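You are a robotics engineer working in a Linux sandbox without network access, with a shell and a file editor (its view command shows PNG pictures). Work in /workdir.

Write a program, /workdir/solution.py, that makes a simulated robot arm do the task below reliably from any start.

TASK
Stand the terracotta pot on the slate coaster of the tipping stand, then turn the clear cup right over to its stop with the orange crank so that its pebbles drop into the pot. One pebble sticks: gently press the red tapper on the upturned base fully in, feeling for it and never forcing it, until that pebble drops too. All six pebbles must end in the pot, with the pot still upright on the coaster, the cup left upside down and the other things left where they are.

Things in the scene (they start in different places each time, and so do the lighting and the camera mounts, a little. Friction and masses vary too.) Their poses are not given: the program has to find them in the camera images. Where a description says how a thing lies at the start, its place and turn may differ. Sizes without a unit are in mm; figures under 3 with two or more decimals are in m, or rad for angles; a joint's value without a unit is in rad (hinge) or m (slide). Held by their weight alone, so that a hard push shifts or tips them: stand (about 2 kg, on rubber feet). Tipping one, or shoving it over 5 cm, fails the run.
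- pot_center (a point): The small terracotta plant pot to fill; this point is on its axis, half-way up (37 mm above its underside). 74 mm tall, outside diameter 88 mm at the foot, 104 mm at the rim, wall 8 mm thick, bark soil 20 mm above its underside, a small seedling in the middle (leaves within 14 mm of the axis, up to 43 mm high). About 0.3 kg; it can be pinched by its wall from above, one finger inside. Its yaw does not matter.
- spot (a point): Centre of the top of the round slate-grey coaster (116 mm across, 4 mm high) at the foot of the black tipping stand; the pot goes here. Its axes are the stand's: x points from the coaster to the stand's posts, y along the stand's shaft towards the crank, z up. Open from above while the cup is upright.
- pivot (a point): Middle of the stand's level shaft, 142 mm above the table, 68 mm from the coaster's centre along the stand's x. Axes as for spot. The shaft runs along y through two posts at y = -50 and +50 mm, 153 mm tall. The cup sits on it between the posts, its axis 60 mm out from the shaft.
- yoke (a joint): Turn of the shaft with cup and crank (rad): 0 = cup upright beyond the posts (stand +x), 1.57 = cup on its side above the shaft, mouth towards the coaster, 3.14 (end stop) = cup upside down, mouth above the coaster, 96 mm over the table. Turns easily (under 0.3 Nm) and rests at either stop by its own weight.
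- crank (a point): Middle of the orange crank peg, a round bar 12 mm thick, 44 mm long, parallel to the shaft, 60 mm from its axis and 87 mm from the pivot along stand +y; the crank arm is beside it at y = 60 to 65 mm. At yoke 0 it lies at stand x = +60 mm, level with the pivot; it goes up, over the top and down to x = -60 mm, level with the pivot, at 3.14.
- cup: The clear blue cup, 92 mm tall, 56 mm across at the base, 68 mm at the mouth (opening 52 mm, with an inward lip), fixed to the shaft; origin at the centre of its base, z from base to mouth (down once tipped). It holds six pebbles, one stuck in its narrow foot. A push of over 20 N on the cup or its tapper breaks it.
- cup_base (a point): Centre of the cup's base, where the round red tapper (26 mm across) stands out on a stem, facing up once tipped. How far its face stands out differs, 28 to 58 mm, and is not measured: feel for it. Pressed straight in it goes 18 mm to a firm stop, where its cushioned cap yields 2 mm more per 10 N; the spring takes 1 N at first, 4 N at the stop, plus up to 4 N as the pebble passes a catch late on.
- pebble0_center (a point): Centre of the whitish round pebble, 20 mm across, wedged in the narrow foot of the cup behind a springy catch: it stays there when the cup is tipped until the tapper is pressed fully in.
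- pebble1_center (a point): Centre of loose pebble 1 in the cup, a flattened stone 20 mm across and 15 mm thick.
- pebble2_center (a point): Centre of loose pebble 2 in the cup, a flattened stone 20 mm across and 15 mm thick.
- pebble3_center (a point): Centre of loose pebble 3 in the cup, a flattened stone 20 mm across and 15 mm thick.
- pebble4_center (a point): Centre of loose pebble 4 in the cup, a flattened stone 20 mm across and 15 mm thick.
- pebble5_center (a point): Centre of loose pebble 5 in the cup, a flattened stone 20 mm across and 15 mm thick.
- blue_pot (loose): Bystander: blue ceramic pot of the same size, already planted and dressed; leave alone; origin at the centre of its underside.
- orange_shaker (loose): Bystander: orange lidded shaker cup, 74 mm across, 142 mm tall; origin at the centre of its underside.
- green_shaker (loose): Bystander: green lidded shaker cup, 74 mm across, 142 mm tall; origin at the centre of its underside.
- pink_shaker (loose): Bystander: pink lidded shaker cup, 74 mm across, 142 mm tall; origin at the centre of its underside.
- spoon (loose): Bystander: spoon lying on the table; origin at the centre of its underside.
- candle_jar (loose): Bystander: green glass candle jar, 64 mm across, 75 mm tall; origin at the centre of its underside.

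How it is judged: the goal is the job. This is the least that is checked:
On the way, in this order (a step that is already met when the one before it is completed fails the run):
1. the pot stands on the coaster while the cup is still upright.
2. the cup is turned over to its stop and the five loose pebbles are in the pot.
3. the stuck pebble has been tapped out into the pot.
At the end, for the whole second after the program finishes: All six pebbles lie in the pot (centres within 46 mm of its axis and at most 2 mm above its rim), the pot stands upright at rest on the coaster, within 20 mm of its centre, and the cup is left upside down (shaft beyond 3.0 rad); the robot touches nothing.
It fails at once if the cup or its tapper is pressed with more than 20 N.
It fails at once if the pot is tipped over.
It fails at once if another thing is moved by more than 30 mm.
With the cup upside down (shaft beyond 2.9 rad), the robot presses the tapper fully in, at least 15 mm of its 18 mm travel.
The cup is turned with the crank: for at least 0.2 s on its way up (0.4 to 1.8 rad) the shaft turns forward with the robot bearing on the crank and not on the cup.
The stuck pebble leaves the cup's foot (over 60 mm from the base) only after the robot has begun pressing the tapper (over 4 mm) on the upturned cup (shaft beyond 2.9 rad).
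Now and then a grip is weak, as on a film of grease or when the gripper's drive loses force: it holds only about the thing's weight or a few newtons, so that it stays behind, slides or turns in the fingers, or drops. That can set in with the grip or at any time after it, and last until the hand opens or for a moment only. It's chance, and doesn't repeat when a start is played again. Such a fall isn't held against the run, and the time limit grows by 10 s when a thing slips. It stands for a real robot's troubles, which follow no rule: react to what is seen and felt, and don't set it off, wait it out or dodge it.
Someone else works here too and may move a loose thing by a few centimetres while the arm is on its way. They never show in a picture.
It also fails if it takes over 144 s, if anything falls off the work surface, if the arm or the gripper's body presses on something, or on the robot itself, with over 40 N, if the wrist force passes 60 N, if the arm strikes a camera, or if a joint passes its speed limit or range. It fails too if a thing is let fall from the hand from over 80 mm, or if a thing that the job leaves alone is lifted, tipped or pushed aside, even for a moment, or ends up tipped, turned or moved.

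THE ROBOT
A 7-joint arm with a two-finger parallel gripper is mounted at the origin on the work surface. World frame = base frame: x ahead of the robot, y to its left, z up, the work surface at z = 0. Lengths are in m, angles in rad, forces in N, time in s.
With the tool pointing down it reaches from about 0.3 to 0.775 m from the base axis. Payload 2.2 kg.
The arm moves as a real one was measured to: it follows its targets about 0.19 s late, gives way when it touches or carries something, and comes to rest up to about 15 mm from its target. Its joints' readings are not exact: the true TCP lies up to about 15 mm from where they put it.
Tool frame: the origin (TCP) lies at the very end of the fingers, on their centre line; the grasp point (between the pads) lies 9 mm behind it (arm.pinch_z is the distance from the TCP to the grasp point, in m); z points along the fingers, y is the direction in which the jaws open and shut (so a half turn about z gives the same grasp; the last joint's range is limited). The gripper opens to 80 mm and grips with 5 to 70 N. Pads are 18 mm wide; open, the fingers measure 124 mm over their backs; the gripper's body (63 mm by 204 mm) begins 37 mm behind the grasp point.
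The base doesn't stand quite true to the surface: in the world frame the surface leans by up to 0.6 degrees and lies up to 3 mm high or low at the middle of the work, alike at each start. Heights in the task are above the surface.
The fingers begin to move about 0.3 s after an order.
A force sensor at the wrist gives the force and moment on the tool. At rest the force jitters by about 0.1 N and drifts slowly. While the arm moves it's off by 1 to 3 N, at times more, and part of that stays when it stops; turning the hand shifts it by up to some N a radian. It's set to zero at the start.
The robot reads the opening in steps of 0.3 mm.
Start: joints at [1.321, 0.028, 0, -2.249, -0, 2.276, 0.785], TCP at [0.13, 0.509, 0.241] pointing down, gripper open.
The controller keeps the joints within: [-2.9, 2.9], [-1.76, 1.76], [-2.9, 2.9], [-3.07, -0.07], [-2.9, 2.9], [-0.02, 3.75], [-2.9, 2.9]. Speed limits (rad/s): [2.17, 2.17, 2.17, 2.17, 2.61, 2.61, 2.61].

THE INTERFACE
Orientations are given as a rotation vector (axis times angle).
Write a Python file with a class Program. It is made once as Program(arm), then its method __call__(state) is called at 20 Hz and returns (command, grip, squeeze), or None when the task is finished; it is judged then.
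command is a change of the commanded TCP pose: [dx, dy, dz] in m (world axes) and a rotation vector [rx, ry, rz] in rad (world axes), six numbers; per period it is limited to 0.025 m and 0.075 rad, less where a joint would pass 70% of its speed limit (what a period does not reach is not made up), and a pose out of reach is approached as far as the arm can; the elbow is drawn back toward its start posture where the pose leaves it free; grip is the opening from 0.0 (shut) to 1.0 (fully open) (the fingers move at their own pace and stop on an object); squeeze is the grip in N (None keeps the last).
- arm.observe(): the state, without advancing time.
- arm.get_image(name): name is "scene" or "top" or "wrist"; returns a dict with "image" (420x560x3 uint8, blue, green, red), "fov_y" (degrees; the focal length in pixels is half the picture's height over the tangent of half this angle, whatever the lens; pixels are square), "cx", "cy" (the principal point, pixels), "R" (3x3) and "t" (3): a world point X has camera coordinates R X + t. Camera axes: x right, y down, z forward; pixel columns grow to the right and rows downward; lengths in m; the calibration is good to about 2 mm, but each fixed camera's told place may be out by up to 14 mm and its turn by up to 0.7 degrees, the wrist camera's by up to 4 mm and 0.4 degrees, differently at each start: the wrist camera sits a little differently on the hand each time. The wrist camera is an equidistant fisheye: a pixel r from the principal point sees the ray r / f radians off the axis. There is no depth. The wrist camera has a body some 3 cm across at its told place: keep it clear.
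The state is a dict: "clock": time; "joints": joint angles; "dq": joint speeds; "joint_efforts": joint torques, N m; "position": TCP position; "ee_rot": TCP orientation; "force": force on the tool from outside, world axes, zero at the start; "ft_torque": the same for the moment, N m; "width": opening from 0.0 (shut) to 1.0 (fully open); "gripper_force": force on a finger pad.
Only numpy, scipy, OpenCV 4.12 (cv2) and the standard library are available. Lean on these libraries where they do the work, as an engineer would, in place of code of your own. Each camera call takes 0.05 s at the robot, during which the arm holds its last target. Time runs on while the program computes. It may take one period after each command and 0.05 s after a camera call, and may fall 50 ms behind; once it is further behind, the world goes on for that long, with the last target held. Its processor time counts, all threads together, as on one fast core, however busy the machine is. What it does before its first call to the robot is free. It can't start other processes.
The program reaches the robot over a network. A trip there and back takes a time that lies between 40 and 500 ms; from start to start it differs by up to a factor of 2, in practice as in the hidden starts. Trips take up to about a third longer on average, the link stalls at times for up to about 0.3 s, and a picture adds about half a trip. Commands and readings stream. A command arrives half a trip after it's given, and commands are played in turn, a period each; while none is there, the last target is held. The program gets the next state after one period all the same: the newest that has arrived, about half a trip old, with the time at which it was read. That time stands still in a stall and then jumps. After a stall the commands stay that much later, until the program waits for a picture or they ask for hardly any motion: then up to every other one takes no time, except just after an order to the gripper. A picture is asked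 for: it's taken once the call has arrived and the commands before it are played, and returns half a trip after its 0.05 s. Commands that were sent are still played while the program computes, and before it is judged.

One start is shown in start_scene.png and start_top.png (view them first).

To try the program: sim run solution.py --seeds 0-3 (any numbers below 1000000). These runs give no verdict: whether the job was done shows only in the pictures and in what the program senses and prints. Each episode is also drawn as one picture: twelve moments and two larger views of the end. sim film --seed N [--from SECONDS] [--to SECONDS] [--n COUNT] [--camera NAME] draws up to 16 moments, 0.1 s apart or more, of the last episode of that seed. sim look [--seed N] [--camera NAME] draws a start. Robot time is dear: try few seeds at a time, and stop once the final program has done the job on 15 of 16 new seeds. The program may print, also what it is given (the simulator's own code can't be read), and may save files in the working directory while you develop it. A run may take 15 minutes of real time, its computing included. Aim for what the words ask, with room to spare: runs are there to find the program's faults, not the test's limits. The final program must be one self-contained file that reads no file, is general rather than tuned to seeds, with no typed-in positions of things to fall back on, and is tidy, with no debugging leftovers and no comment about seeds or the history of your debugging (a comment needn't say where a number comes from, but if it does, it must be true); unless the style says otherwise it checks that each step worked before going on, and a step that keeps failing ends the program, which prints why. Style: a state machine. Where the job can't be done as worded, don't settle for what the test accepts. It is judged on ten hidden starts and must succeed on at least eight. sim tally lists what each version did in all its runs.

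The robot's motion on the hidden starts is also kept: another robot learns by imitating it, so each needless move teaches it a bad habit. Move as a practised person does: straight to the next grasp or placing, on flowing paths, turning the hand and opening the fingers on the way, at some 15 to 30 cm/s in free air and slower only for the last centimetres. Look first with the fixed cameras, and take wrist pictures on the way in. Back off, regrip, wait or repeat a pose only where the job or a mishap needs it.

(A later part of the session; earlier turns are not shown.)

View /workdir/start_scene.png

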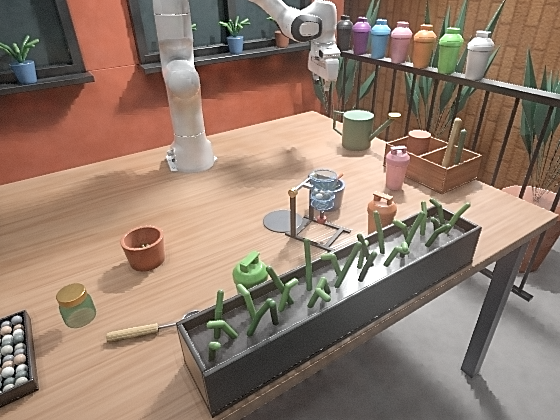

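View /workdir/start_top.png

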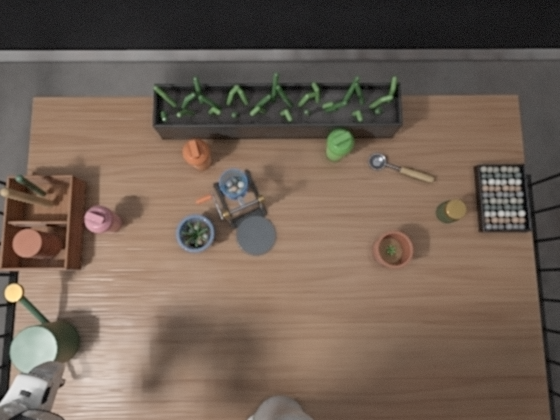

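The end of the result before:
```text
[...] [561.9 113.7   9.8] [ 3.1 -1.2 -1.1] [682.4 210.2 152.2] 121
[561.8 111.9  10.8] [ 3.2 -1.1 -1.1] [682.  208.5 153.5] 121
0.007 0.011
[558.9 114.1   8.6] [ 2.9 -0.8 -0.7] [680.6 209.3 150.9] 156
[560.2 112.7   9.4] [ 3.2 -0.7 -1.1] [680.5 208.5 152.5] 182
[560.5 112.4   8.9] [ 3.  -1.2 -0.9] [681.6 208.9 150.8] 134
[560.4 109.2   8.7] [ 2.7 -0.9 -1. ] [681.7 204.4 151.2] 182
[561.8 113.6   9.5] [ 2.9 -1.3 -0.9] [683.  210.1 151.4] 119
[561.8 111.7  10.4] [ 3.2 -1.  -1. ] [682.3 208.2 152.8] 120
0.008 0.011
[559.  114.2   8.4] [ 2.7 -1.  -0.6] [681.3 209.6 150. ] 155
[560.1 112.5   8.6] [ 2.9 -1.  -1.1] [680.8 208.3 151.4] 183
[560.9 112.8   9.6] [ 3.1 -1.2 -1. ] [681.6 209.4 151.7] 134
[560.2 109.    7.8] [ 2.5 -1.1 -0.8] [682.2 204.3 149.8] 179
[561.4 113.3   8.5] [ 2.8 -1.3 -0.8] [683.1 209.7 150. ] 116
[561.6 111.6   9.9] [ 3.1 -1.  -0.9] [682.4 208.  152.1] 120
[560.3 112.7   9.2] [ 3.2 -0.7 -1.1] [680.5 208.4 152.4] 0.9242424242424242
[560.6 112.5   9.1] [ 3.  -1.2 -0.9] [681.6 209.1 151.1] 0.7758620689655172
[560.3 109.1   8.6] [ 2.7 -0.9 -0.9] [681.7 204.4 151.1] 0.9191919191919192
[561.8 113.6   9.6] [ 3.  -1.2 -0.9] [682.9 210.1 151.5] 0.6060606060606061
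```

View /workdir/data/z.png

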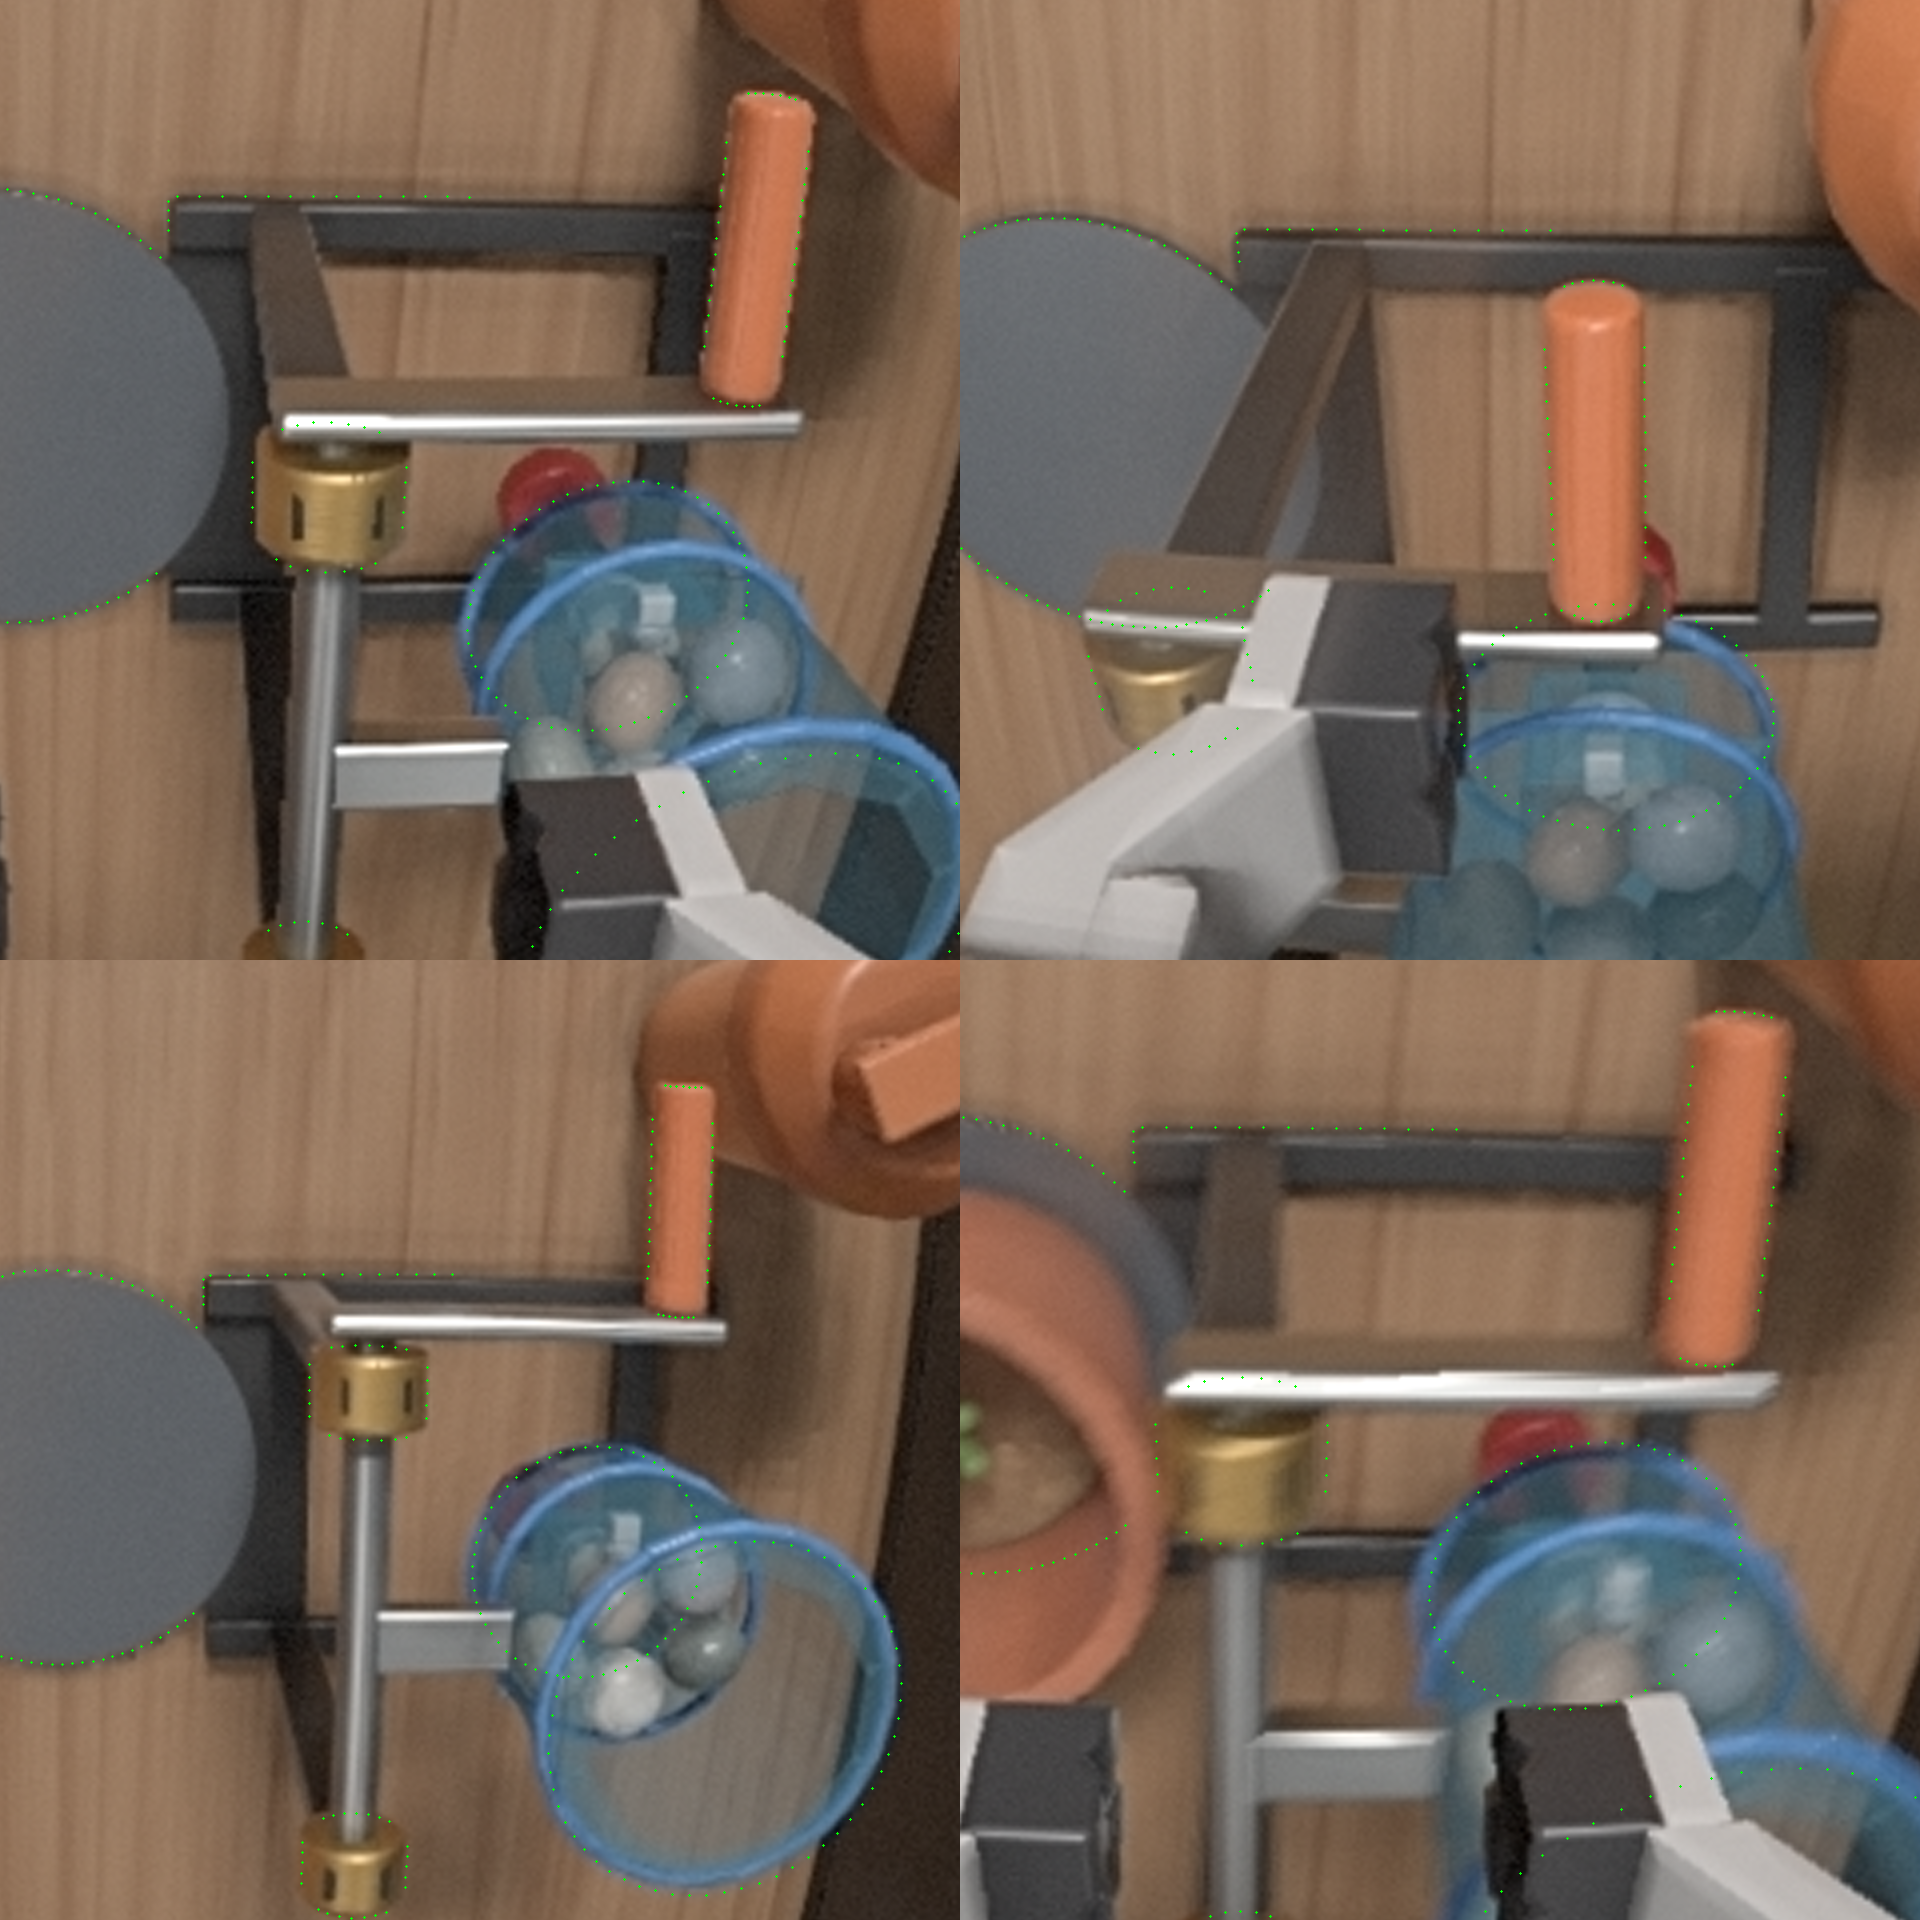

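```bash
cd /workdir; python3 - <<'E'
s=open('solution.py').read()
def rep(a,b):
    global s
    assert s.count(a)>=1,a
    s=s.replace(a,b)
rep('0.050, 0.007, 0.011','0.050, 0.007, 0.0107')
rep('''        for _ in range(round(self.delay)):
            self.past.appendleft(self.past[0])
''','''        self.past.extend([(self.position, self.trim)] * self.past.maxlen)
''')
rep('''    def look(self):
        view, tcp''','''    def look(self):
        """Let the arm catch up, since motion blurs, then take a wrist picture."""
        for _ in range(4):
            yield
        view, tcp''')
rep('= self.look()','= yield from self.look()')
rep('        self.look()\n','        yield from self.look()\n')
rep('        self.servo.opening, opening = 0.0, self.servo.opening\n','')
rep('PEG_OPENING, PEG_SQUEEZE, PEG_DEPTH = 0.030, 15.0, 0.011','PEG_OPENING, PEG_SQUEEZE, PEG_DEPTH = 0.028, 15.0, 0.024')
rep('self.drop - 0.002 * Z],','self.drop + 0.003 * Z],')
rep('servo.position - 0.012 * Z], speed=0.008','servo.position - 0.016 * Z], speed=0.012')
a=s.index('    def reach_crank'); b=s.index('    def reach_tapper')
s=s[:a]+'''    def reach_crank(self):
        """Come in above the crank, check the pot, and find the peg wherever it rests."""
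        servo, stand = self.servo, self.stand
        servo.opening, servo.trimming = PEG_OPENING, True
        lookout = stand.world([0.075, 0.075, 0.24] if self.visits["turn_crank"] else [0.095, 0.07, 0.22])
        controls = [self.rise_to(lookout[2] - 0.07), self.rise_to(lookout[2] + 0.005), lookout]
        yield from self.move(controls if servo.position[2] < lookout[2] - 0.08 else controls[1:],
                             hand_turn(stand.yaw))

        view, _ = yield from self.look()
        pot = locate(view, pot_outline, self.pot, 0.048, [0.02, 0.02, 0.003, 1e-4, 0.01, 0.01])
        unmasked = view.clear.copy()
        view.hide(pot_hull(pot.frame))
        frame = locate(view, frame_outline, stand, 0.016, STAND_SPREAD).frame
        masked, view.clear = view.clear, unmasked
        self.yoke = find_yoke(view, frame)
        if self.yoke < 0.15:
            self.yoke, view.clear = 0.0, masked
            frame = refine(view, stand_outline(frame.local(view.eye), 0.0), frame, STAND_SPREAD).frame
            view.clear = unmasked
        peg = refine(view, peg_outline(frame.local(view.eye), self.yoke), frame,
                     [0.003, 0.003, 0.001, 0.003, 1e-4, 1e-4], (5, 3, 3))
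        if peg.support < 0.5:
            return self.mishap("the crank's peg is not in view", self.reach_crank)
        self.stand = peg.frame.levelled(on_yoke(self.yoke, PEG_Y))
        if self.yoke == 0 and pot.support > 0.4 and norm(frame.local(pot.frame.origin)[:2]) > 0.014:
            self.pot = pot.frame.levelled(0 * Z)
            return self.mishap("the pot stands off the coaster's centre", self.reach_pot)
        return self.reach_tapper if self.yoke > 3.05 else self.grasp_crank

    def crank_point(self, yoke):
        return self.stand.world(on_yoke(yoke, PEG_Y + 0.003)) - PEG_DEPTH * Z

    def grasp_crank(self):
        """Shut the pads under the peg, so that it can spin between the fingers."""
        grasp = self.crank_point(self.yoke) - 0.003 * Z
        self.unloaded = self.state["force"]
        clear = min(0.07, self.servo.position[2] - grasp[2])
        yield from self.move([grasp + clear * Z, grasp + 0.045 * Z, grasp], hand_turn(self.stand.yaw),
                             0.15, 0.035)
        yield from self.close_on(2 * PEG_R, PEG_SQUEEZE)
        return self.turn_crank

    def turn_crank(self):
        """Take the peg over the top and down to the stop."""
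        servo = self.servo
        arc = np.array([self.crank_point(yoke) for yoke in np.linspace(self.yoke, np.pi, 200)])
        arc = np.vstack([servo.position, arc[3:], arc[-1] - 0.004 * Z])
        for position in timed(arc, 0.07, 0.08, accel=0.2, creep=0.04)[0]:
            servo.position = position
            yield
        yield from self.let_go(PEG_OPENING)
        return self.reach_tapper

'''+s[b:]
rep('''class Layout:''','''def find_yoke(view, stand):
    """The turn of the shaft at which the peg shows the most contrast."""
    def contrast(yoke):
        peg = peg_outline(stand.local(view.eye), yoke)
        pixels, normals = edge_normals(view, peg, stand)
        inside, outside = view.sample(np.stack([pixels - 3 * normals, pixels + 3 * normals])) @ WARM
        return np.sum(np.clip(inside - outside, -0.2, 0.2) * (inside > 0.6) * view.sees(pixels[None]))

    return max(np.linspace(0, np.pi, 90), key=contrast)


class Layout:''')
rep('''
# The pot.''','''STAND_SPREAD = [0.02, 0.02, 0.01, 0.05, 0.015, 0.015]

# The pot.''')
open('solution.py','w').write(s)
E
bash dev/go.sh 19; python3 dev/show.py -1 3 place_pot grasp_crank turn_crank reach_tapper press_tapper check_result
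```

View /workdir/data/m.png

```text
seed 19: ran (35.23 s)
  peaks (forces smoothed over 0.04 s; joint_speed as a share of its limit): {'wrist_N': 11.66, 'joint_speed': 0.51}
  printed:
    /workdir/data/run_1799216876943.pkl survey@0.0 reach_pot@0.0 grasp_pot@3.9 carry_pot@5.9 aim_pot@7.8 place_pot@8.7 reach_crank@11.0 grasp_crank@13.6 turn_crank@16.1 reach_tapper@20.9 press_tapper@23.2 check_result@30.7 None@32.4
seed 19 drawn, picture: /workdir/pics/film_5_19.png
1 run
0 survey [565.0 136.6  -0.0] from [567.0 138.0   0.0] yaw 3.7 [ 0.0 -0.0] sup 0.92 n 182
1 survey [-0.8 -1.3  0.6] from [-1.0 -1.0  0.0] yaw -0.0 [ 0.0 -0.0] sup 0.77 n 43
2 reach_pot [475.5 381.6   5.3] from [474.0 384.0   8.0] yaw -0.0 [ 0.2 -0.4] sup 0.79 n 85
3 aim_pot [531.2 126.6  29.9] from [528.4 127.7  34.0] yaw -0.0 [0.0 0.3] sup 0.87 n 48
3 aim_pot [557.3 123.1   6.3] from [558.0 125.9   5.3] yaw 3.1 [ 0.0 -0.0] sup 1.00 n 47
4 reach_crank [560.5 116.0  11.0] from [561.3 115.1  10.3] yaw 0.0 [ 0.2 -0.4] sup 0.97 n 94
4 reach_crank [560.3 111.4   2.2] from [561.3 111.1   6.3] yaw 2.7 [ 0.2 -0.6] sup 0.88 n 68
4 reach_crank [562.4 113.7  10.4] from [560.3 111.4   2.2] yaw 3.3 [-0.9 -1.0] sup 0.95 n 111
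4 reach_crank [562.4 113.8  10.4] from [562.4 113.7  10.4] yaw 3.2 [-0.9 -1.0] sup 1.00 n 42
5 reach_tapper [565.3 124.4 254.4] from [566.0 120.4 246.0] yaw -0.0 [-0.0 -0.0] sup 0.69 n 33
126 8.82 place_pot [494.1 126.5  89.2] pos [484.5 128.0  87.1] e [-1.0 -0.7 -2.2] tr [-0.3  3.6  1.9] F [-0.1  0.1 -2.8] w 9.1 g 57 d 10.4
129 8.99 place_pot [508.3 122.8  88.0] pos [484.5 128.1  87.1] e [-1.0 -0.7 -2.2] tr [-0.3  3.6  1.9] F [-0.0  0.3 -2.8] w 9.1 g 57 d 10.4
132 9.11 place_pot [513.9 121.3  84.0] pos [484.5 128.1  87.1] e [-1.0 -0.7 -2.2] tr [-0.3  3.6  1.9] F [-0.4  0.3 -2.6] w 9.1 g 57 d 10.4
135 9.30 place_pot [513.9 121.3  76.7] pos [484.5 128.1  87.1] e [-2.5 -0.3 -2.2] tr [-0.3  3.6  1.9] F [-0.1  0.2 -2.7] w 9.1 g 57 d 10.4
138 9.42 place_pot [513.9 121.3  70.4] pos [485.2 127.9  87.4] e [-10.3   1.8  -1.6] tr [-0.3  3.6  1.9] F [-0.5  0.6 -3.1] w 9.1 g 57 d 10.4
141 9.57 place_pot [513.9 121.3  68.7] pos [495.1 126.1  89.0] e [-11.2   2.8   1.5] tr [-0.3  3.6  1.9] F [-0.4  0.4 -2.4] w 9.1 g 57 d 10.4
144 9.75 place_pot [513.9 121.3  66.9] pos [509.0 122.2  87.2] e [-2.3  0.3  3.9] tr [-0.3  3.6  1.9] F [ 0.4 -0.5 -2.0] w 9.1 g 57 d 10.4
147 9.90 place_pot [513.9 121.3  65.1] pos [511.5 121.2  80.1] e [-1.4 -0.4  3.2] tr [-0.3  3.6  1.9] F [ 0.5 -0.1 -2.4] w 9.1 g 57 d 10.4
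150 10.05 place_pot [513.9 121.3  63.3] pos [511.0 122.0  72.1] e [-2.5  0.6 -0.1] tr [-0.3  3.6  1.9] F [ 0.1 -0.1 -3.3] w 9.1 g 57 d 10.4
153 10.16 place_pot [513.9 121.3  61.5] pos [510.7 122.5  68.1] e [-3.0  1.2 -1.3] tr [-0.3  3.6  1.9] F [-0.3  0.1 -2.8] w 9.1 g 57 d 10.4
156 10.35 place_pot [513.9 121.3  61.5] pos [511.1 122.8  67.3] e [-2.7  1.5  0.1] tr [-0.3  3.6  1.9] F [-1.8 -0.3 -0.0] w 9.1 g 57 d 10.4
159 10.43 place_pot [513.9 121.3  61.5] pos [511.2 122.8  67.3] e [-2.7  1.5  2.0] tr [-0.3  3.6  1.9] F [-1.6 -0.2 -0.3] w 9.1 g 57 d 10.4
162 10.64 place_pot [513.9 121.3  61.5] pos [511.3 123.1  66.9] e [-2.6  1.7  3.3] tr [-0.3  3.6  1.9] F [-2.7 -0.1  1.3] w 9.1 g 57 d 10.4
165 10.80 place_pot [513.9 121.3  61.5] pos [511.4 123.2  66.6] e [-2.5  1.9  4.4] tr [-0.3  3.6  1.9] F [-3.6 -0.3  2.5] w 9.1 g 57 d 10.4
168 10.95 place_pot [513.9 121.3  61.5] pos [511.4 123.3  66.6] e [-2.5  2.0  4.8] tr [-0.3  3.6  1.9] F [-3.7 -0.3  2.4] w 9.1 g 57 d 10.4
207 13.63 grasp_crank [649.4 198.5 225.4] pos [649.1 196.6 223.8] e [ 0.7 -1.5 -2.5] tr [-0.4  1.5 -0.2] F [-0.4  0.1 -0.4] w 27.9 g 0 d 11.7
210 13.74 grasp_crank [659.5 202.9 216.1] pos [649.5 196.8 224.7] e [ 1.1 -1.4 -1.6] tr [-0.8  2.0  0.3] F [-0.5  0.3 -0.4] w 27.9 g 0 d 11.7
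213 13.86 grasp_crank [674.1 209.3 200.4] pos [649.7 196.8 225.1] e [ 1.3 -1.3 -1.2] tr [-1.0  2.1  0.4] F [-0.4  0.3 -0.4] w 27.9 g 0 d 11.7
216 14.05 grasp_crank [682.6 213.0 184.2] pos [649.7 196.8 225.1] e [ 1.3 -1.3 -1.2] tr [-1.2  2.3  0.5] F [-0.5  0.2 -0.3] w 27.9 g 0 d 11.7
219 14.16 grasp_crank [682.7 213.1 166.9] pos [649.7 196.8 225.1] e [ 1.0 -1.4 -1.0] tr [-1.4  2.4  0.6] F [-0.2  0.4 -0.2] w 27.9 g 0 d 11.7
222 14.38 grasp_crank [682.7 213.1 157.2] pos [652.9 198.8 223.4] e [-0.8 -1.6  1.9] tr [-1.5  2.3  0.4] F [-0.6 -0.3  0.8] w 27.9 g 0 d 11.7
225 14.53 grasp_crank [682.7 213.1 149.7] pos [661.6 203.5 214.8] e [-3.1 -1.7  4.5] tr [-1.6  2.1  0.2] F [-0.5  0.1  0.7] w 27.9 g 0 d 11.7
228 14.68 grasp_crank [682.7 213.1 142.3] pos [672.4 208.7 196.8] e [-3.2 -1.3  1.1] tr [-1.6  2.1  0.2] F [0.5 0.5 0.1] w 27.9 g 0 d 11.6
231 14.79 grasp_crank [682.7 213.1 134.8] pos [676.6 210.4 181.9] e [-3.7 -1.6  2.0] tr [-0.3  2.7  1.2] F [0.3 0.4 0.5] w 27.9 g 0 d 11.6
234 14.96 grasp_crank [682.7 213.1 127.4] pos [678.2 211.1 161.9] e [-3.6 -1.5 -4.4] tr [0.8 3.1 1.5] F [-0.0  0.7 -0.5] w 27.9 g 0 d 11.6
237 15.13 grasp_crank [682.7 213.1 126.0] pos [678.8 211.5 151.7] e [-3.6 -1.5 -4.9] tr [1.1 3.3 1.5] F [ 0.3  0.2 -0.3] w 27.9 g 0 d 11.6
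240 15.28 grasp_crank [682.7 213.1 126.0] pos [679.1 211.7 147.6] e [-3.4 -1.3 -0.9] tr [1.1 3.3 1.5] F [ 0.1  0.2 -0.1] w 27.9 g 0 d 11.6
243 15.43 grasp_crank [682.7 213.1 126.0] pos [679.1 211.9 142.3] e [-3.5 -1.2  1.6] tr [1.1 3.3 1.5] F [ 0.0  0.4 -0.1] w 27.9 g 0 d 11.6
246 15.57 grasp_crank [682.7 213.1 126.0] pos [679.3 212.1 136.1] e [-3.4 -1.0  2.9] tr [1.1 3.3 1.5] F [-0.2  0.0 -0.4] w 27.9 g 0 d 11.6
249 15.73 grasp_crank [682.7 213.1 126.0] pos [681.0 212.8 130.2] e [-1.7 -0.2  1.7] tr [1.1 3.3 1.5] F [ 0.2  0.1 -0.5] w 27.9 g 0 d 11.6
252 15.85 grasp_crank [682.7 213.1 126.0] pos [682.1 213.2 128.4] e [-0.5  0.2  1.5] tr [1.1 3.3 1.5] F [ 0.1  0.4 -0.1] w 27.9 g 0 d 11.6
255 16.03 grasp_crank [682.7 213.1 126.0] pos [683.1 213.6 128.7] e [0.5 0.6 2.4] tr [1.1 3.3 1.5] F [-0.5  0.5 -0.3] w 14.1 g 1 d 11.6
258 16.15 turn_crank [682.6 213.1 128.9] pos [682.2 213.8 128.0] e [-0.5  0.7  1.9] tr [1.1 3.3 1.5] F [-6.2 -2.0  1.1] w 7.5 g 11 d 11.6
261 16.32 turn_crank [682.4 213.0 134.6] pos [682.2 213.8 128.0] e [-0.5  0.7  2.0] tr [1.1 3.3 1.5] F [-5.6 -2.0  1.1] w 7.5 g 11 d 11.6
264 16.47 turn_crank [680.6 212.9 144.6] pos [682.2 213.8 128.0] e [-0.5  0.7  2.0] tr [1.1 3.3 1.5] F [-5.7 -1.9  1.2] w 7.5 g 11 d 11.6
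267 16.63 turn_crank [677.1 212.7 154.4] pos [682.2 213.8 128.0] e [-0.5  0.7  2.0] tr [1.1 3.3 1.5] F [-6.0 -1.9  1.0] w 7.5 g 11 d 11.6
270 16.78 turn_crank [671.9 212.4 163.4] pos [682.0 213.7 128.0] e [-0.6  0.7  0.9] tr [1.1 3.3 1.5] F [-3.8 -1.4  0.1] w 7.5 g 11 d 11.6
273 16.86 turn_crank [665.2 212.1 171.3] pos [681.9 213.7 128.2] e [-0.6  0.7 -2.6] tr [1.1 3.3 1.5] F [-1.7 -0.7 -2.6] w 7.5 g 12 d 11.6
276 17.07 turn_crank [657.3 211.6 178.1] pos [681.9 213.7 131.3] e [ 0.3  0.7 -6.9] tr [1.1 3.3 1.5] F [-0.7 -1.0 -4.7] w 7.3 g 12 d 11.6
279 17.19 turn_crank [648.3 211.1 183.3] pos [681.0 213.6 138.0] e [ 1.7  0.8 -9.2] tr [1.1 3.3 1.5] F [-0.8 -0.0 -4.7] w 5.5 g 10 d 11.6
282 17.39 turn_crank [638.5 210.5 186.9] pos [676.6 213.5 151.8] e [ 1.3  0.9 -4.5] tr [1.1 3.3 1.5] F [-1.2 -0.1 -5.0] w 0.5 g 2 d 11.6
285 17.48 turn_crank [628.3 210.0 188.7] pos [674.0 213.4 157.6] e [ 4.2  1.1 -7.3] tr [1.1 3.3 1.5] F [ 0.4 -0.1 -4.4] w 0.5 g 2 d 11.6
288 17.65 turn_crank [617.9 209.4 188.8] pos [667.9 213.3 167.0] e [ 4.9  1.3 -5.5] tr [1.1 3.3 1.5] F [ 1.5  0.4 -4.8] w 0.5 g 2 d 11.6
291 17.83 turn_crank [608.2 208.8 187.2] pos [658.5 212.9 175.1] e [ 3.6  1.4 -3.6] tr [1.1 3.3 1.5] F [ 1.5  0.3 -4.2] w 0.5 g 2 d 11.6
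294 17.98 turn_crank [601.9 208.5 185.3] pos [650.0 212.6 179.9] e [ 4.2  1.7 -3.7] tr [1.1 3.3 1.5] F [ 2.0  0.4 -3.5] w 0.5 g 2 d 11.6
297 18.13 turn_crank [596.5 208.2 182.9] pos [640.9 212.3 183.2] e [ 4.8  1.9 -3.5] tr [1.1 3.3 1.5] F [ 2.6  0.4 -3.4] w 0.5 g 1 d 11.6
300 18.26 turn_crank [591.3 207.9 180.0] pos [632.8 212.0 184.9] e [ 6.9  2.2 -3.3] tr [1.1 3.3 1.5] F [ 2.1  0.2 -2.8] w 0.5 g 1 d 11.6
303 18.43 turn_crank [586.4 207.6 176.7] pos [620.7 211.5 185.3] e [ 4.9  2.2 -2.6] tr [1.1 3.3 1.5] F [ 0.6  0.1 -0.6] w 0.5 g 0 d 11.6
306 18.58 turn_crank [581.9 207.3 172.8] pos [612.0 211.1 184.8] e [ 4.3  2.3 -1.7] tr [1.1 3.3 1.5] F [ 1.8 -0.0 -0.6] w 0.5 g 1 d 11.6
309 18.68 turn_crank [577.7 207.1 168.6] pos [607.6 210.8 184.2] e [ 6.4  2.4 -0.4] tr [1.1 3.3 1.5] F [ 1.7  1.2 -1.9] w 0.5 g 1 d 11.6
312 18.86 turn_crank [574.0 206.9 163.9] pos [601.0 210.5 182.3] e [5.5 2.4 0.2] tr [1.1 3.3 1.5] F [ 1.2  0.7 -0.9] w 0.5 g 1 d 11.6
315 19.00 turn_crank [570.8 206.7 158.9] pos [595.9 210.0 180.1] e [5.5 2.2 0.9] tr [1.1 3.3 1.5] F [1.1 0.7 0.1] w 0.5 g 0 d 11.6
318 19.18 turn_crank [568.1 206.6 153.6] pos [589.7 209.4 176.5] e [4.2 1.8 0.8] tr [1.1 3.3 1.5] F [ 0.9  0.3 -0.1] w 0.5 g 0 d 11.6
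321 19.34 turn_crank [566.0 206.4 148.1] pos [584.1 208.7 171.8] e [3.0 1.4 0.1] tr [1.1 3.3 1.5] F [ 0.2  0.7 -0.2] w 0.5 g 0 d 11.6
324 19.45 turn_crank [564.4 206.3 142.3] pos [580.8 208.3 168.4] e [3.7 1.2 1.0] tr [1.1 3.3 1.5] F [-0.2  0.3  0.1] w 0.5 g 0 d 11.6
327 19.62 turn_crank [563.3 206.3 136.5] pos [576.3 208.1 163.3] e [2.8 1.2 0.7] tr [1.1 3.3 1.5] F [0.1 0.3 0.6] w 0.5 g 0 d 11.6
330 19.78 turn_crank [562.9 206.3 130.5] pos [572.6 207.8 158.2] e [2.2 1.1 0.6] tr [1.1 3.3 1.5] F [ 0.0  0.0 -0.1] w 0.5 g 0 d 11.6
333 19.90 turn_crank [562.9 206.3 126.2] pos [570.1 207.4 154.5] e [2.2 0.9 2.3] tr [1.1 3.3 1.5] F [0.2 0.3 0.4] w 0.5 g 0 d 11.6
336 20.07 turn_crank [562.9 206.3 125.0] pos [567.4 207.1 149.0] e [1.6 0.6 2.3] tr [1.1 3.3 1.5] F [-0.0  0.1 -0.5] w 0.5 g 0 d 11.6
339 20.19 turn_crank [562.9 206.3 125.0] pos [566.3 206.9 144.6] e [1.9 0.6 3.7] tr [1.1 3.3 1.5] F [ 0.6  0.4 -0.1] w 0.5 g 0 d 11.6
342 20.38 turn_crank [562.9 206.3 125.0] pos [565.0 206.8 136.9] e [1.5 0.5 1.7] tr [1.1 3.3 1.5] F [-0.2  0.9  0.6] w 0.5 g 0 d 11.6
345 20.52 turn_crank [562.9 206.3 125.0] pos [564.6 206.8 131.7] e [1.5 0.5 1.7] tr [1.1 3.3 1.5] F [ 0.4  0.6 -0.6] w 0.5 g 0 d 11.6
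348 20.67 turn_crank [562.9 206.3 125.0] pos [564.5 206.7 128.1] e [1.6 0.5 1.4] tr [1.1 3.3 1.5] F [-0.1  0.3 -0.5] w 0.5 g 0 d 11.6
351 20.82 turn_crank [562.9 206.3 125.0] pos [564.5 206.7 127.1] e [1.6 0.5 1.5] tr [1.1 3.3 1.5] F [ 1.7  0.4 -2.0] w 2.0 g 1 d 11.6
354 20.97 reach_tapper [562.9 206.3 134.0] pos [564.6 206.9 126.8] e [1.7 0.7 1.6] tr [0.5 3.1 1.6] F [0.2 0.1 0.0] w 15.3 g 0 d 11.6
357 21.13 reach_tapper [562.9 206.3 157.9] pos [564.6 206.9 126.8] e [1.7 0.7 1.7] tr [0.1 2.9 1.1] F [ 0.2  0.3 -0.0] w 27.2 g 0 d 11.6
360 21.26 reach_tapper [562.9 206.3 195.8] pos [564.6 206.9 126.8] e [1.7 0.7 1.7] tr [-0.2  2.8  0.6] F [ 0.1  0.4 -0.2] w 27.9 g 0 d 11.6
363 21.40 reach_tapper [562.9 206.3 234.7] pos [564.6 206.9 126.8] e [1.7 0.7 1.8] tr [-0.4  2.7  0.3] F [ 0.0  0.1 -0.1] w 27.9 g 0 d 11.6
366 21.59 reach_tapper [562.9 206.3 260.4] pos [564.8 207.2 130.9] e [1.9 0.9 2.1] tr [-0.5  2.7  0.2] F [-0.3 -0.1 -1.4] w 27.9 g 0 d 11.6
369 21.73 reach_tapper [563.3 198.5 275.5] pos [563.6 206.9 146.5] e [0.8 0.7 3.2] tr [-0.4  2.6  0.2] F [-0.1 -0.5 -1.9] w 27.9 g 0 d 11.6
372 21.88 reach_tapper [564.8 172.6 286.3] pos [564.4 207.3 183.5] e [1.5 1.1 0.9] tr [-0.4  2.6  0.2] F [-0.1 -0.4 -0.6] w 27.9 g 0 d 11.0
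375 22.04 reach_tapper [566.6 139.6 290.4] pos [566.0 208.0 229.3] e [3.1 1.7 0.5] tr [-0.4  2.6  0.2] F [-0.2  0.5  1.3] w 27.9 g 0 d 10.5
378 22.18 reach_tapper [567.7 120.7 291.0] pos [565.4 207.7 259.0] e [2.5 2.7 5.1] tr [-0.4  2.6  0.2] F [ 0.9 -0.5  0.7] w 21.9 g 0 d 9.6
381 22.31 reach_tapper [568.0 116.4 291.0] pos [563.5 206.0 274.7] e [-0.0 11.1  3.3] tr [-0.4  2.6  0.2] F [-0.5  1.4  0.1] w 9.1 g 0 d 9.5
384 22.48 reach_tapper [568.0 116.4 291.0] pos [565.5 188.8 284.8] e [ 0.6 18.1  2.1] tr [-0.4  2.6  0.2] F [-0.0  1.5  0.2] w 0.5 g 0 d 9.9
387 23.28 press_tapper [566.7 120.1 284.4] pos [569.7 114.2 291.2] e [ 1.7 -2.2  0.2] tr [-1.1  3.4  0.1] F [ 0.1  0.1 -0.3] w 0.5 g 0 d 9.9
390 23.45 press_tapper [565.6 123.4 273.7] pos [569.7 114.2 291.2] e [ 1.7 -2.2  0.2] tr [-1.5  4.0  0.1] F [-0.0  0.1 -0.2] w 0.5 g 0 d 9.9
393 23.61 press_tapper [565.3 124.4 263.6] pos [569.7 114.2 291.2] e [ 1.7 -2.2  0.2] tr [-1.8  4.3  0.1] F [-0.0  0.2 -0.4] w 0.5 g 0 d 9.9
396 23.68 press_tapper [565.3 124.4 262.4] pos [569.7 114.2 291.2] e [ 2.0 -2.9  1.4] tr [-1.9  4.4  0.1] F [-0.0  0.1 -0.1] w 0.5 g 0 d 9.9
399 23.89 press_tapper [565.3 124.4 262.4] pos [568.1 116.8 288.9] e [ 1.4 -3.3  5.5] tr [-1.7  4.3  0.0] F [ 0.7 -0.0  0.2] w 0.5 g 0 d 9.9
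402 24.03 press_tapper [565.3 124.4 262.4] pos [565.8 122.1 281.8] e [-0.1 -0.6  7.8] tr [-1.4  3.9 -0.2] F [0.1 0.6 0.1] w 0.5 g 0 d 9.9
405 24.20 press_tapper [565.3 124.4 262.4] pos [564.2 126.1 269.5] e [-1.2  2.3  2.9] tr [-1.0  3.0 -0.4] F [-0.0  0.5 -0.5] w 0.5 g 0 d 9.9
408 24.35 press_tapper [565.3 124.4 260.1] pos [563.8 126.4 262.3] e [-1.5  2.2 -1.5] tr [-0.7  2.6 -0.5] F [ 0.3 -0.0 -1.0] w 0.5 g 0 d 9.9
411 24.45 press_tapper [565.3 124.4 257.9] pos [563.8 126.5 261.5] e [-1.5  2.1 -1.4] tr [-0.6  2.6 -0.5] F [-0.1  0.1 -0.4] w 0.5 g 0 d 9.9
414 24.65 press_tapper [565.3 124.4 255.6] pos [563.9 126.5 261.5] e [-1.3  2.1 -1.0] tr [-0.6  2.5 -0.5] F [ 0.2  0.3 -0.4] w 0.5 g 0 d 9.9
417 24.80 press_tapper [565.3 124.4 253.4] pos [564.0 126.5 261.5] e [-1.3  2.1 -0.3] tr [-0.4  2.2 -0.2] F [ 0.2  0.3 -0.2] w 0.5 g 0 d 9.9
420 24.90 press_tapper [565.3 124.4 251.8] pos [564.1 126.5 261.6] e [-1.1  2.1  1.5] tr [-0.2  1.9 -0.2] F [ 0.1  0.1 -0.3] w 0.5 g 0 d 9.9
423 25.03 press_tapper [565.3 124.4 250.6] pos [564.4 126.6 261.0] e [-0.9  2.1  3.0] tr [-0.1  1.5 -0.2] F [-0.1  0.2  0.4] w 0.5 g 0 d 9.9
426 25.23 press_tapper [565.3 124.4 248.4] pos [564.6 126.3 258.0] e [-0.7  1.9  2.2] tr [-0.0  1.1 -0.2] F [ 0.3  0.2 -0.1] w 0.5 g 0 d 9.9
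429 25.41 press_tapper [565.3 124.4 246.1] pos [564.8 125.9 255.3] e [-0.4  1.5  1.6] tr [-0.0  1.1 -0.2] F [-0.1  0.5 -0.3] w 0.5 g 0 d 9.9
432 25.54 press_tapper [565.3 124.4 243.9] pos [565.0 125.5 253.6] e [-0.2  1.0  1.3] tr [-0.0  1.1 -0.2] F [-0.1  0.2 -0.3] w 0.5 g 0 d 9.9
435 25.70 press_tapper [565.3 124.4 242.4] pos [565.3 124.9 252.3] e [0.0 0.5 1.7] tr [-0.0  1.1 -0.2] F [-0.0 -0.0 -0.1] w 0.5 g 0 d 9.9
438 25.86 press_tapper [565.3 124.4 241.1] pos [565.4 124.5 250.6] e [0.1 0.0 2.1] tr [-0.0  1.1 -0.2] F [ 0.1 -0.0  0.4] w 0.5 g 0 d 9.9
441 25.98 press_tapper [565.3 124.4 238.9] pos [565.4 124.2 248.8] e [ 0.2 -0.2  2.5] tr [-0.0  1.1 -0.2] F [0.0 0.5 0.2] w 0.5 g 0 d 9.9
444 26.13 press_tapper [565.3 124.4 236.6] pos [565.4 124.2 246.4] e [ 0.2 -0.2  2.1] tr [-0.0  1.1 -0.2] F [-0.1  0.3 -0.2] w 0.5 g 0 d 9.9
447 26.28 press_tapper [565.3 124.4 235.0] pos [565.5 124.2 244.8] e [ 0.2 -0.2  2.1] tr [-0.0  1.1 -0.2] F [-0.2  0.1  0.5] w 0.5 g 0 d 9.9
450 26.44 press_tapper [565.3 124.4 233.8] pos [565.5 124.3 244.2] e [ 0.2 -0.1  3.1] tr [-0.0  1.1 -0.2] F [-0.3 -0.0  1.0] w 0.5 g 1 d 9.9
453 26.57 press_tapper [565.3 124.4 232.6] pos [565.5 124.3 243.7] e [ 0.2 -0.1  4.7] tr [-0.0  1.1 -0.2] F [-0.7 -0.1  1.7] w 0.5 g 1 d 9.9
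456 26.75 press_tapper [565.3 124.4 230.9] pos [565.5 124.3 242.3] e [ 0.2 -0.1  5.4] tr [-0.0  1.1 -0.2] F [-0.2  0.1  2.2] w 0.5 g 1 d 9.9
459 26.88 press_tapper [565.3 124.4 228.7] pos [565.5 124.3 240.8] e [ 0.2 -0.1  5.7] tr [-0.0  1.1 -0.2] F [-0.4  0.1  2.0] w 0.5 g 1 d 9.9
462 27.02 press_tapper [565.3 124.4 227.1] pos [565.5 124.3 239.5] e [ 0.2 -0.1  5.4] tr [-0.0  1.1 -0.2] F [-0.5 -0.2  2.2] w 0.5 g 1 d 9.9
465 27.18 press_tapper [565.3 124.4 226.1] pos [565.5 124.3 238.3] e [ 0.2 -0.1  5.8] tr [-0.0  1.1 -0.2] F [-0.7 -0.2  2.4] w 0.5 g 1 d 9.9
468 27.29 press_tapper [565.3 124.4 224.6] pos [565.5 124.4 237.4] e [ 0.2 -0.1  6.5] tr [-0.0  1.1 -0.2] F [-0.6 -0.3  2.4] w 0.5 g 1 d 9.9
471 27.50 press_tapper [565.3 124.4 223.0] pos [565.5 124.4 235.2] e [ 0.2 -0.0  6.2] tr [-0.0  1.1 -0.2] F [-0.5  0.1  2.5] w 0.5 g 1 d 9.9
474 27.57 press_tapper [565.3 124.4 221.1] pos [565.5 124.4 234.4] e [ 0.2 -0.0  7.0] tr [-0.0  1.1 -0.2] F [-0.4  0.3  2.4] w 0.5 g 1 d 9.9
477 27.80 press_tapper [565.3 124.4 219.9] pos [565.5 124.4 232.4] e [ 0.3 -0.0  6.2] tr [-0.0  1.1 -0.2] F [-0.7  0.1  3.0] w 0.5 g 1 d 9.9
480 27.92 press_tapper [565.3 124.4 218.9] pos [565.5 124.4 231.7] e [0.3 0.0 6.9] tr [-0.0  1.1 -0.2] F [-0.5 -0.0  3.2] w 0.5 g 1 d 9.9
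483 28.10 press_tapper [565.3 124.4 217.3] pos [565.5 124.4 230.1] e [0.3 0.0 6.9] tr [-0.0  1.1 -0.2] F [-0.8 -0.0  3.0] w 0.5 g 2 d 9.9
486 28.25 press_tapper [565.3 124.4 216.1] pos [565.6 124.4 228.6] e [0.3 0.0 7.1] tr [-0.0  1.1 -0.2] F [-1.1 -0.1  3.5] w 0.5 g 2 d 9.9
489 28.40 press_tapper [565.3 124.4 215.1] pos [565.6 124.5 228.2] e [0.3 0.1 8.1] tr [-0.0  1.1 -0.2] F [-1.5 -0.1  4.5] w 0.5 g 2 d 9.9
492 28.55 press_tapper [565.3 124.4 213.9] pos [565.6 124.5 228.0] e [0.3 0.1 9.1] tr [-0.0  1.1 -0.2] F [-1.3 -0.2  4.7] w 0.5 g 2 d 9.9
495 28.69 press_tapper [565.3 124.4 213.1] pos [565.6 124.5 227.8] e [ 0.3  0.1 10.3] tr [-0.0  1.1 -0.2] F [-1.5 -0.4  5.3] w 0.5 g 3 d 9.9
498 28.77 press_tapper [565.3 124.4 211.8] pos [565.6 124.5 227.6] e [ 0.3  0.1 11.2] tr [-0.0  1.1 -0.2] F [-1.4 -0.4  5.3] w 0.5 g 3 d 9.9
501 29.00 press_tapper [565.3 124.4 210.7] pos [565.5 124.5 226.6] e [ 0.3  0.1 11.4] tr [-0.0  1.1 -0.2] F [-1.3 -0.4  5.4] w 0.5 g 3 d 9.9
504 29.13 press_tapper [565.3 124.4 210.5] pos [565.6 124.5 226.3] e [ 0.3  0.1 12.2] tr [-0.0  1.1 -0.2] F [-1.9 -0.6  6.5] w 0.5 g 3 d 9.9
507 29.27 press_tapper [565.3 124.4 209.6] pos [565.6 124.5 226.3] e [ 0.3  0.1 13.1] tr [-0.0  1.1 -0.2] F [-2.1 -0.6  6.9] w 0.5 g 3 d 9.9
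510 29.44 press_tapper [565.3 124.4 209.1] pos [565.6 124.5 226.1] e [ 0.3  0.1 14.1] tr [-0.0  1.1 -0.2] F [-2.1 -0.4  7.4] w 0.5 g 4 d 9.9
513 29.58 press_tapper [565.3 124.4 208.3] pos [565.6 124.6 225.9] e [ 0.3  0.2 14.8] tr [-0.0  1.1 -0.2] F [-2.3 -0.6  8.0] w 0.5 g 4 d 9.9
516 29.75 press_tapper [565.3 124.4 207.7] pos [565.6 124.6 225.9] e [ 0.3  0.2 15.4] tr [-0.0  1.1 -0.2] F [-2.6 -0.7  8.3] w 0.5 g 4 d 9.9
519 29.90 press_tapper [565.3 124.4 207.3] pos [565.6 124.6 225.7] e [ 0.3  0.2 16.0] tr [-0.0  1.1 -0.2] F [-2.5 -0.5  8.5] w 0.5 g 4 d 9.9
522 30.02 press_tapper [565.3 124.4 206.9] pos [565.6 124.6 225.7] e [ 0.3  0.2 16.5] tr [-0.0  1.1 -0.2] F [-2.8 -0.5  9.0] w 0.5 g 5 d 9.9
525 30.19 press_tapper [565.3 124.4 206.6] pos [565.6 124.6 225.6] e [ 0.3  0.2 17.1] tr [-0.0  1.1 -0.2] F [-2.6 -0.6  9.4] w 0.5 g 5 d 9.9
528 30.35 press_tapper [565.3 124.4 206.2] pos [565.6 124.6 225.5] e [ 0.3  0.2 17.5] tr [-0.0  1.1 -0.2] F [-2.8 -0.5  9.7] w 0.5 g 5 d 9.9
531 30.50 press_tapper [565.3 124.4 205.9] pos [565.6 124.6 225.4] e [ 0.3  0.2 17.9] tr [-0.0  1.1 -0.2] F [-2.9 -0.5 10.1] w 0.5 g 5 d 9.9
534 30.65 press_tapper [565.3 124.4 205.5] pos [565.6 124.6 225.4] e [ 0.3  0.2 18.3] tr [-0.0  1.1 -0.2] F [-2.9 -0.6 10.1] w 0.5 g 5 d 9.9
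537 30.77 check_result [565.3 124.4 209.9] pos [565.6 124.6 225.3] e [ 0.3  0.2 18.7] tr [-0.0  1.1 -0.2] F [-3.0 -0.6 10.3] w 0.5 g 5 d 9.9
540 30.93 check_result [565.3 124.4 228.7] pos [565.6 124.6 225.3] e [ 0.3  0.2 19.1] tr [-0.0  1.1 -0.2] F [-3.3 -0.7 10.6] w 0.5 g 5 d 9.9
543 31.08 check_result [565.3 124.4 251.1] pos [565.6 124.6 225.2] e [ 0.4  0.2 19.4] tr [-0.0  1.1 -0.2] F [-3.2 -0.8 10.7] w 0.5 g 5 d 9.9
546 31.23 check_result [565.3 124.4 273.6] pos [565.6 124.6 225.2] e [ 0.4  0.2 19.2] tr [-0.0  1.1 -0.2] F [-3.3 -0.6 11.0] w 0.5 g 6 d 9.9
549 31.39 check_result [565.3 124.4 295.1] pos [565.7 124.7 225.4] e [ 0.4  0.2 12.4] tr [-0.0  1.1 -0.2] F [-3.4 -0.9  9.9] w 0.5 g 5 d 9.9
552 31.54 check_result [565.3 124.4 304.4] pos [565.5 124.5 228.9] e [ 0.2  0.1 -0.4] tr [-0.0  1.1 -0.2] F [-0.2 -0.1  2.3] w 0.5 g 2 d 9.9
555 31.69 check_result [565.3 124.4 304.4] pos [565.6 124.4 240.2] e [ 0.4  0.0 -9.5] tr [-0.0  1.1 -0.2] F [ 0.1 -0.0  0.6] w 0.5 g 1 d 9.9
```

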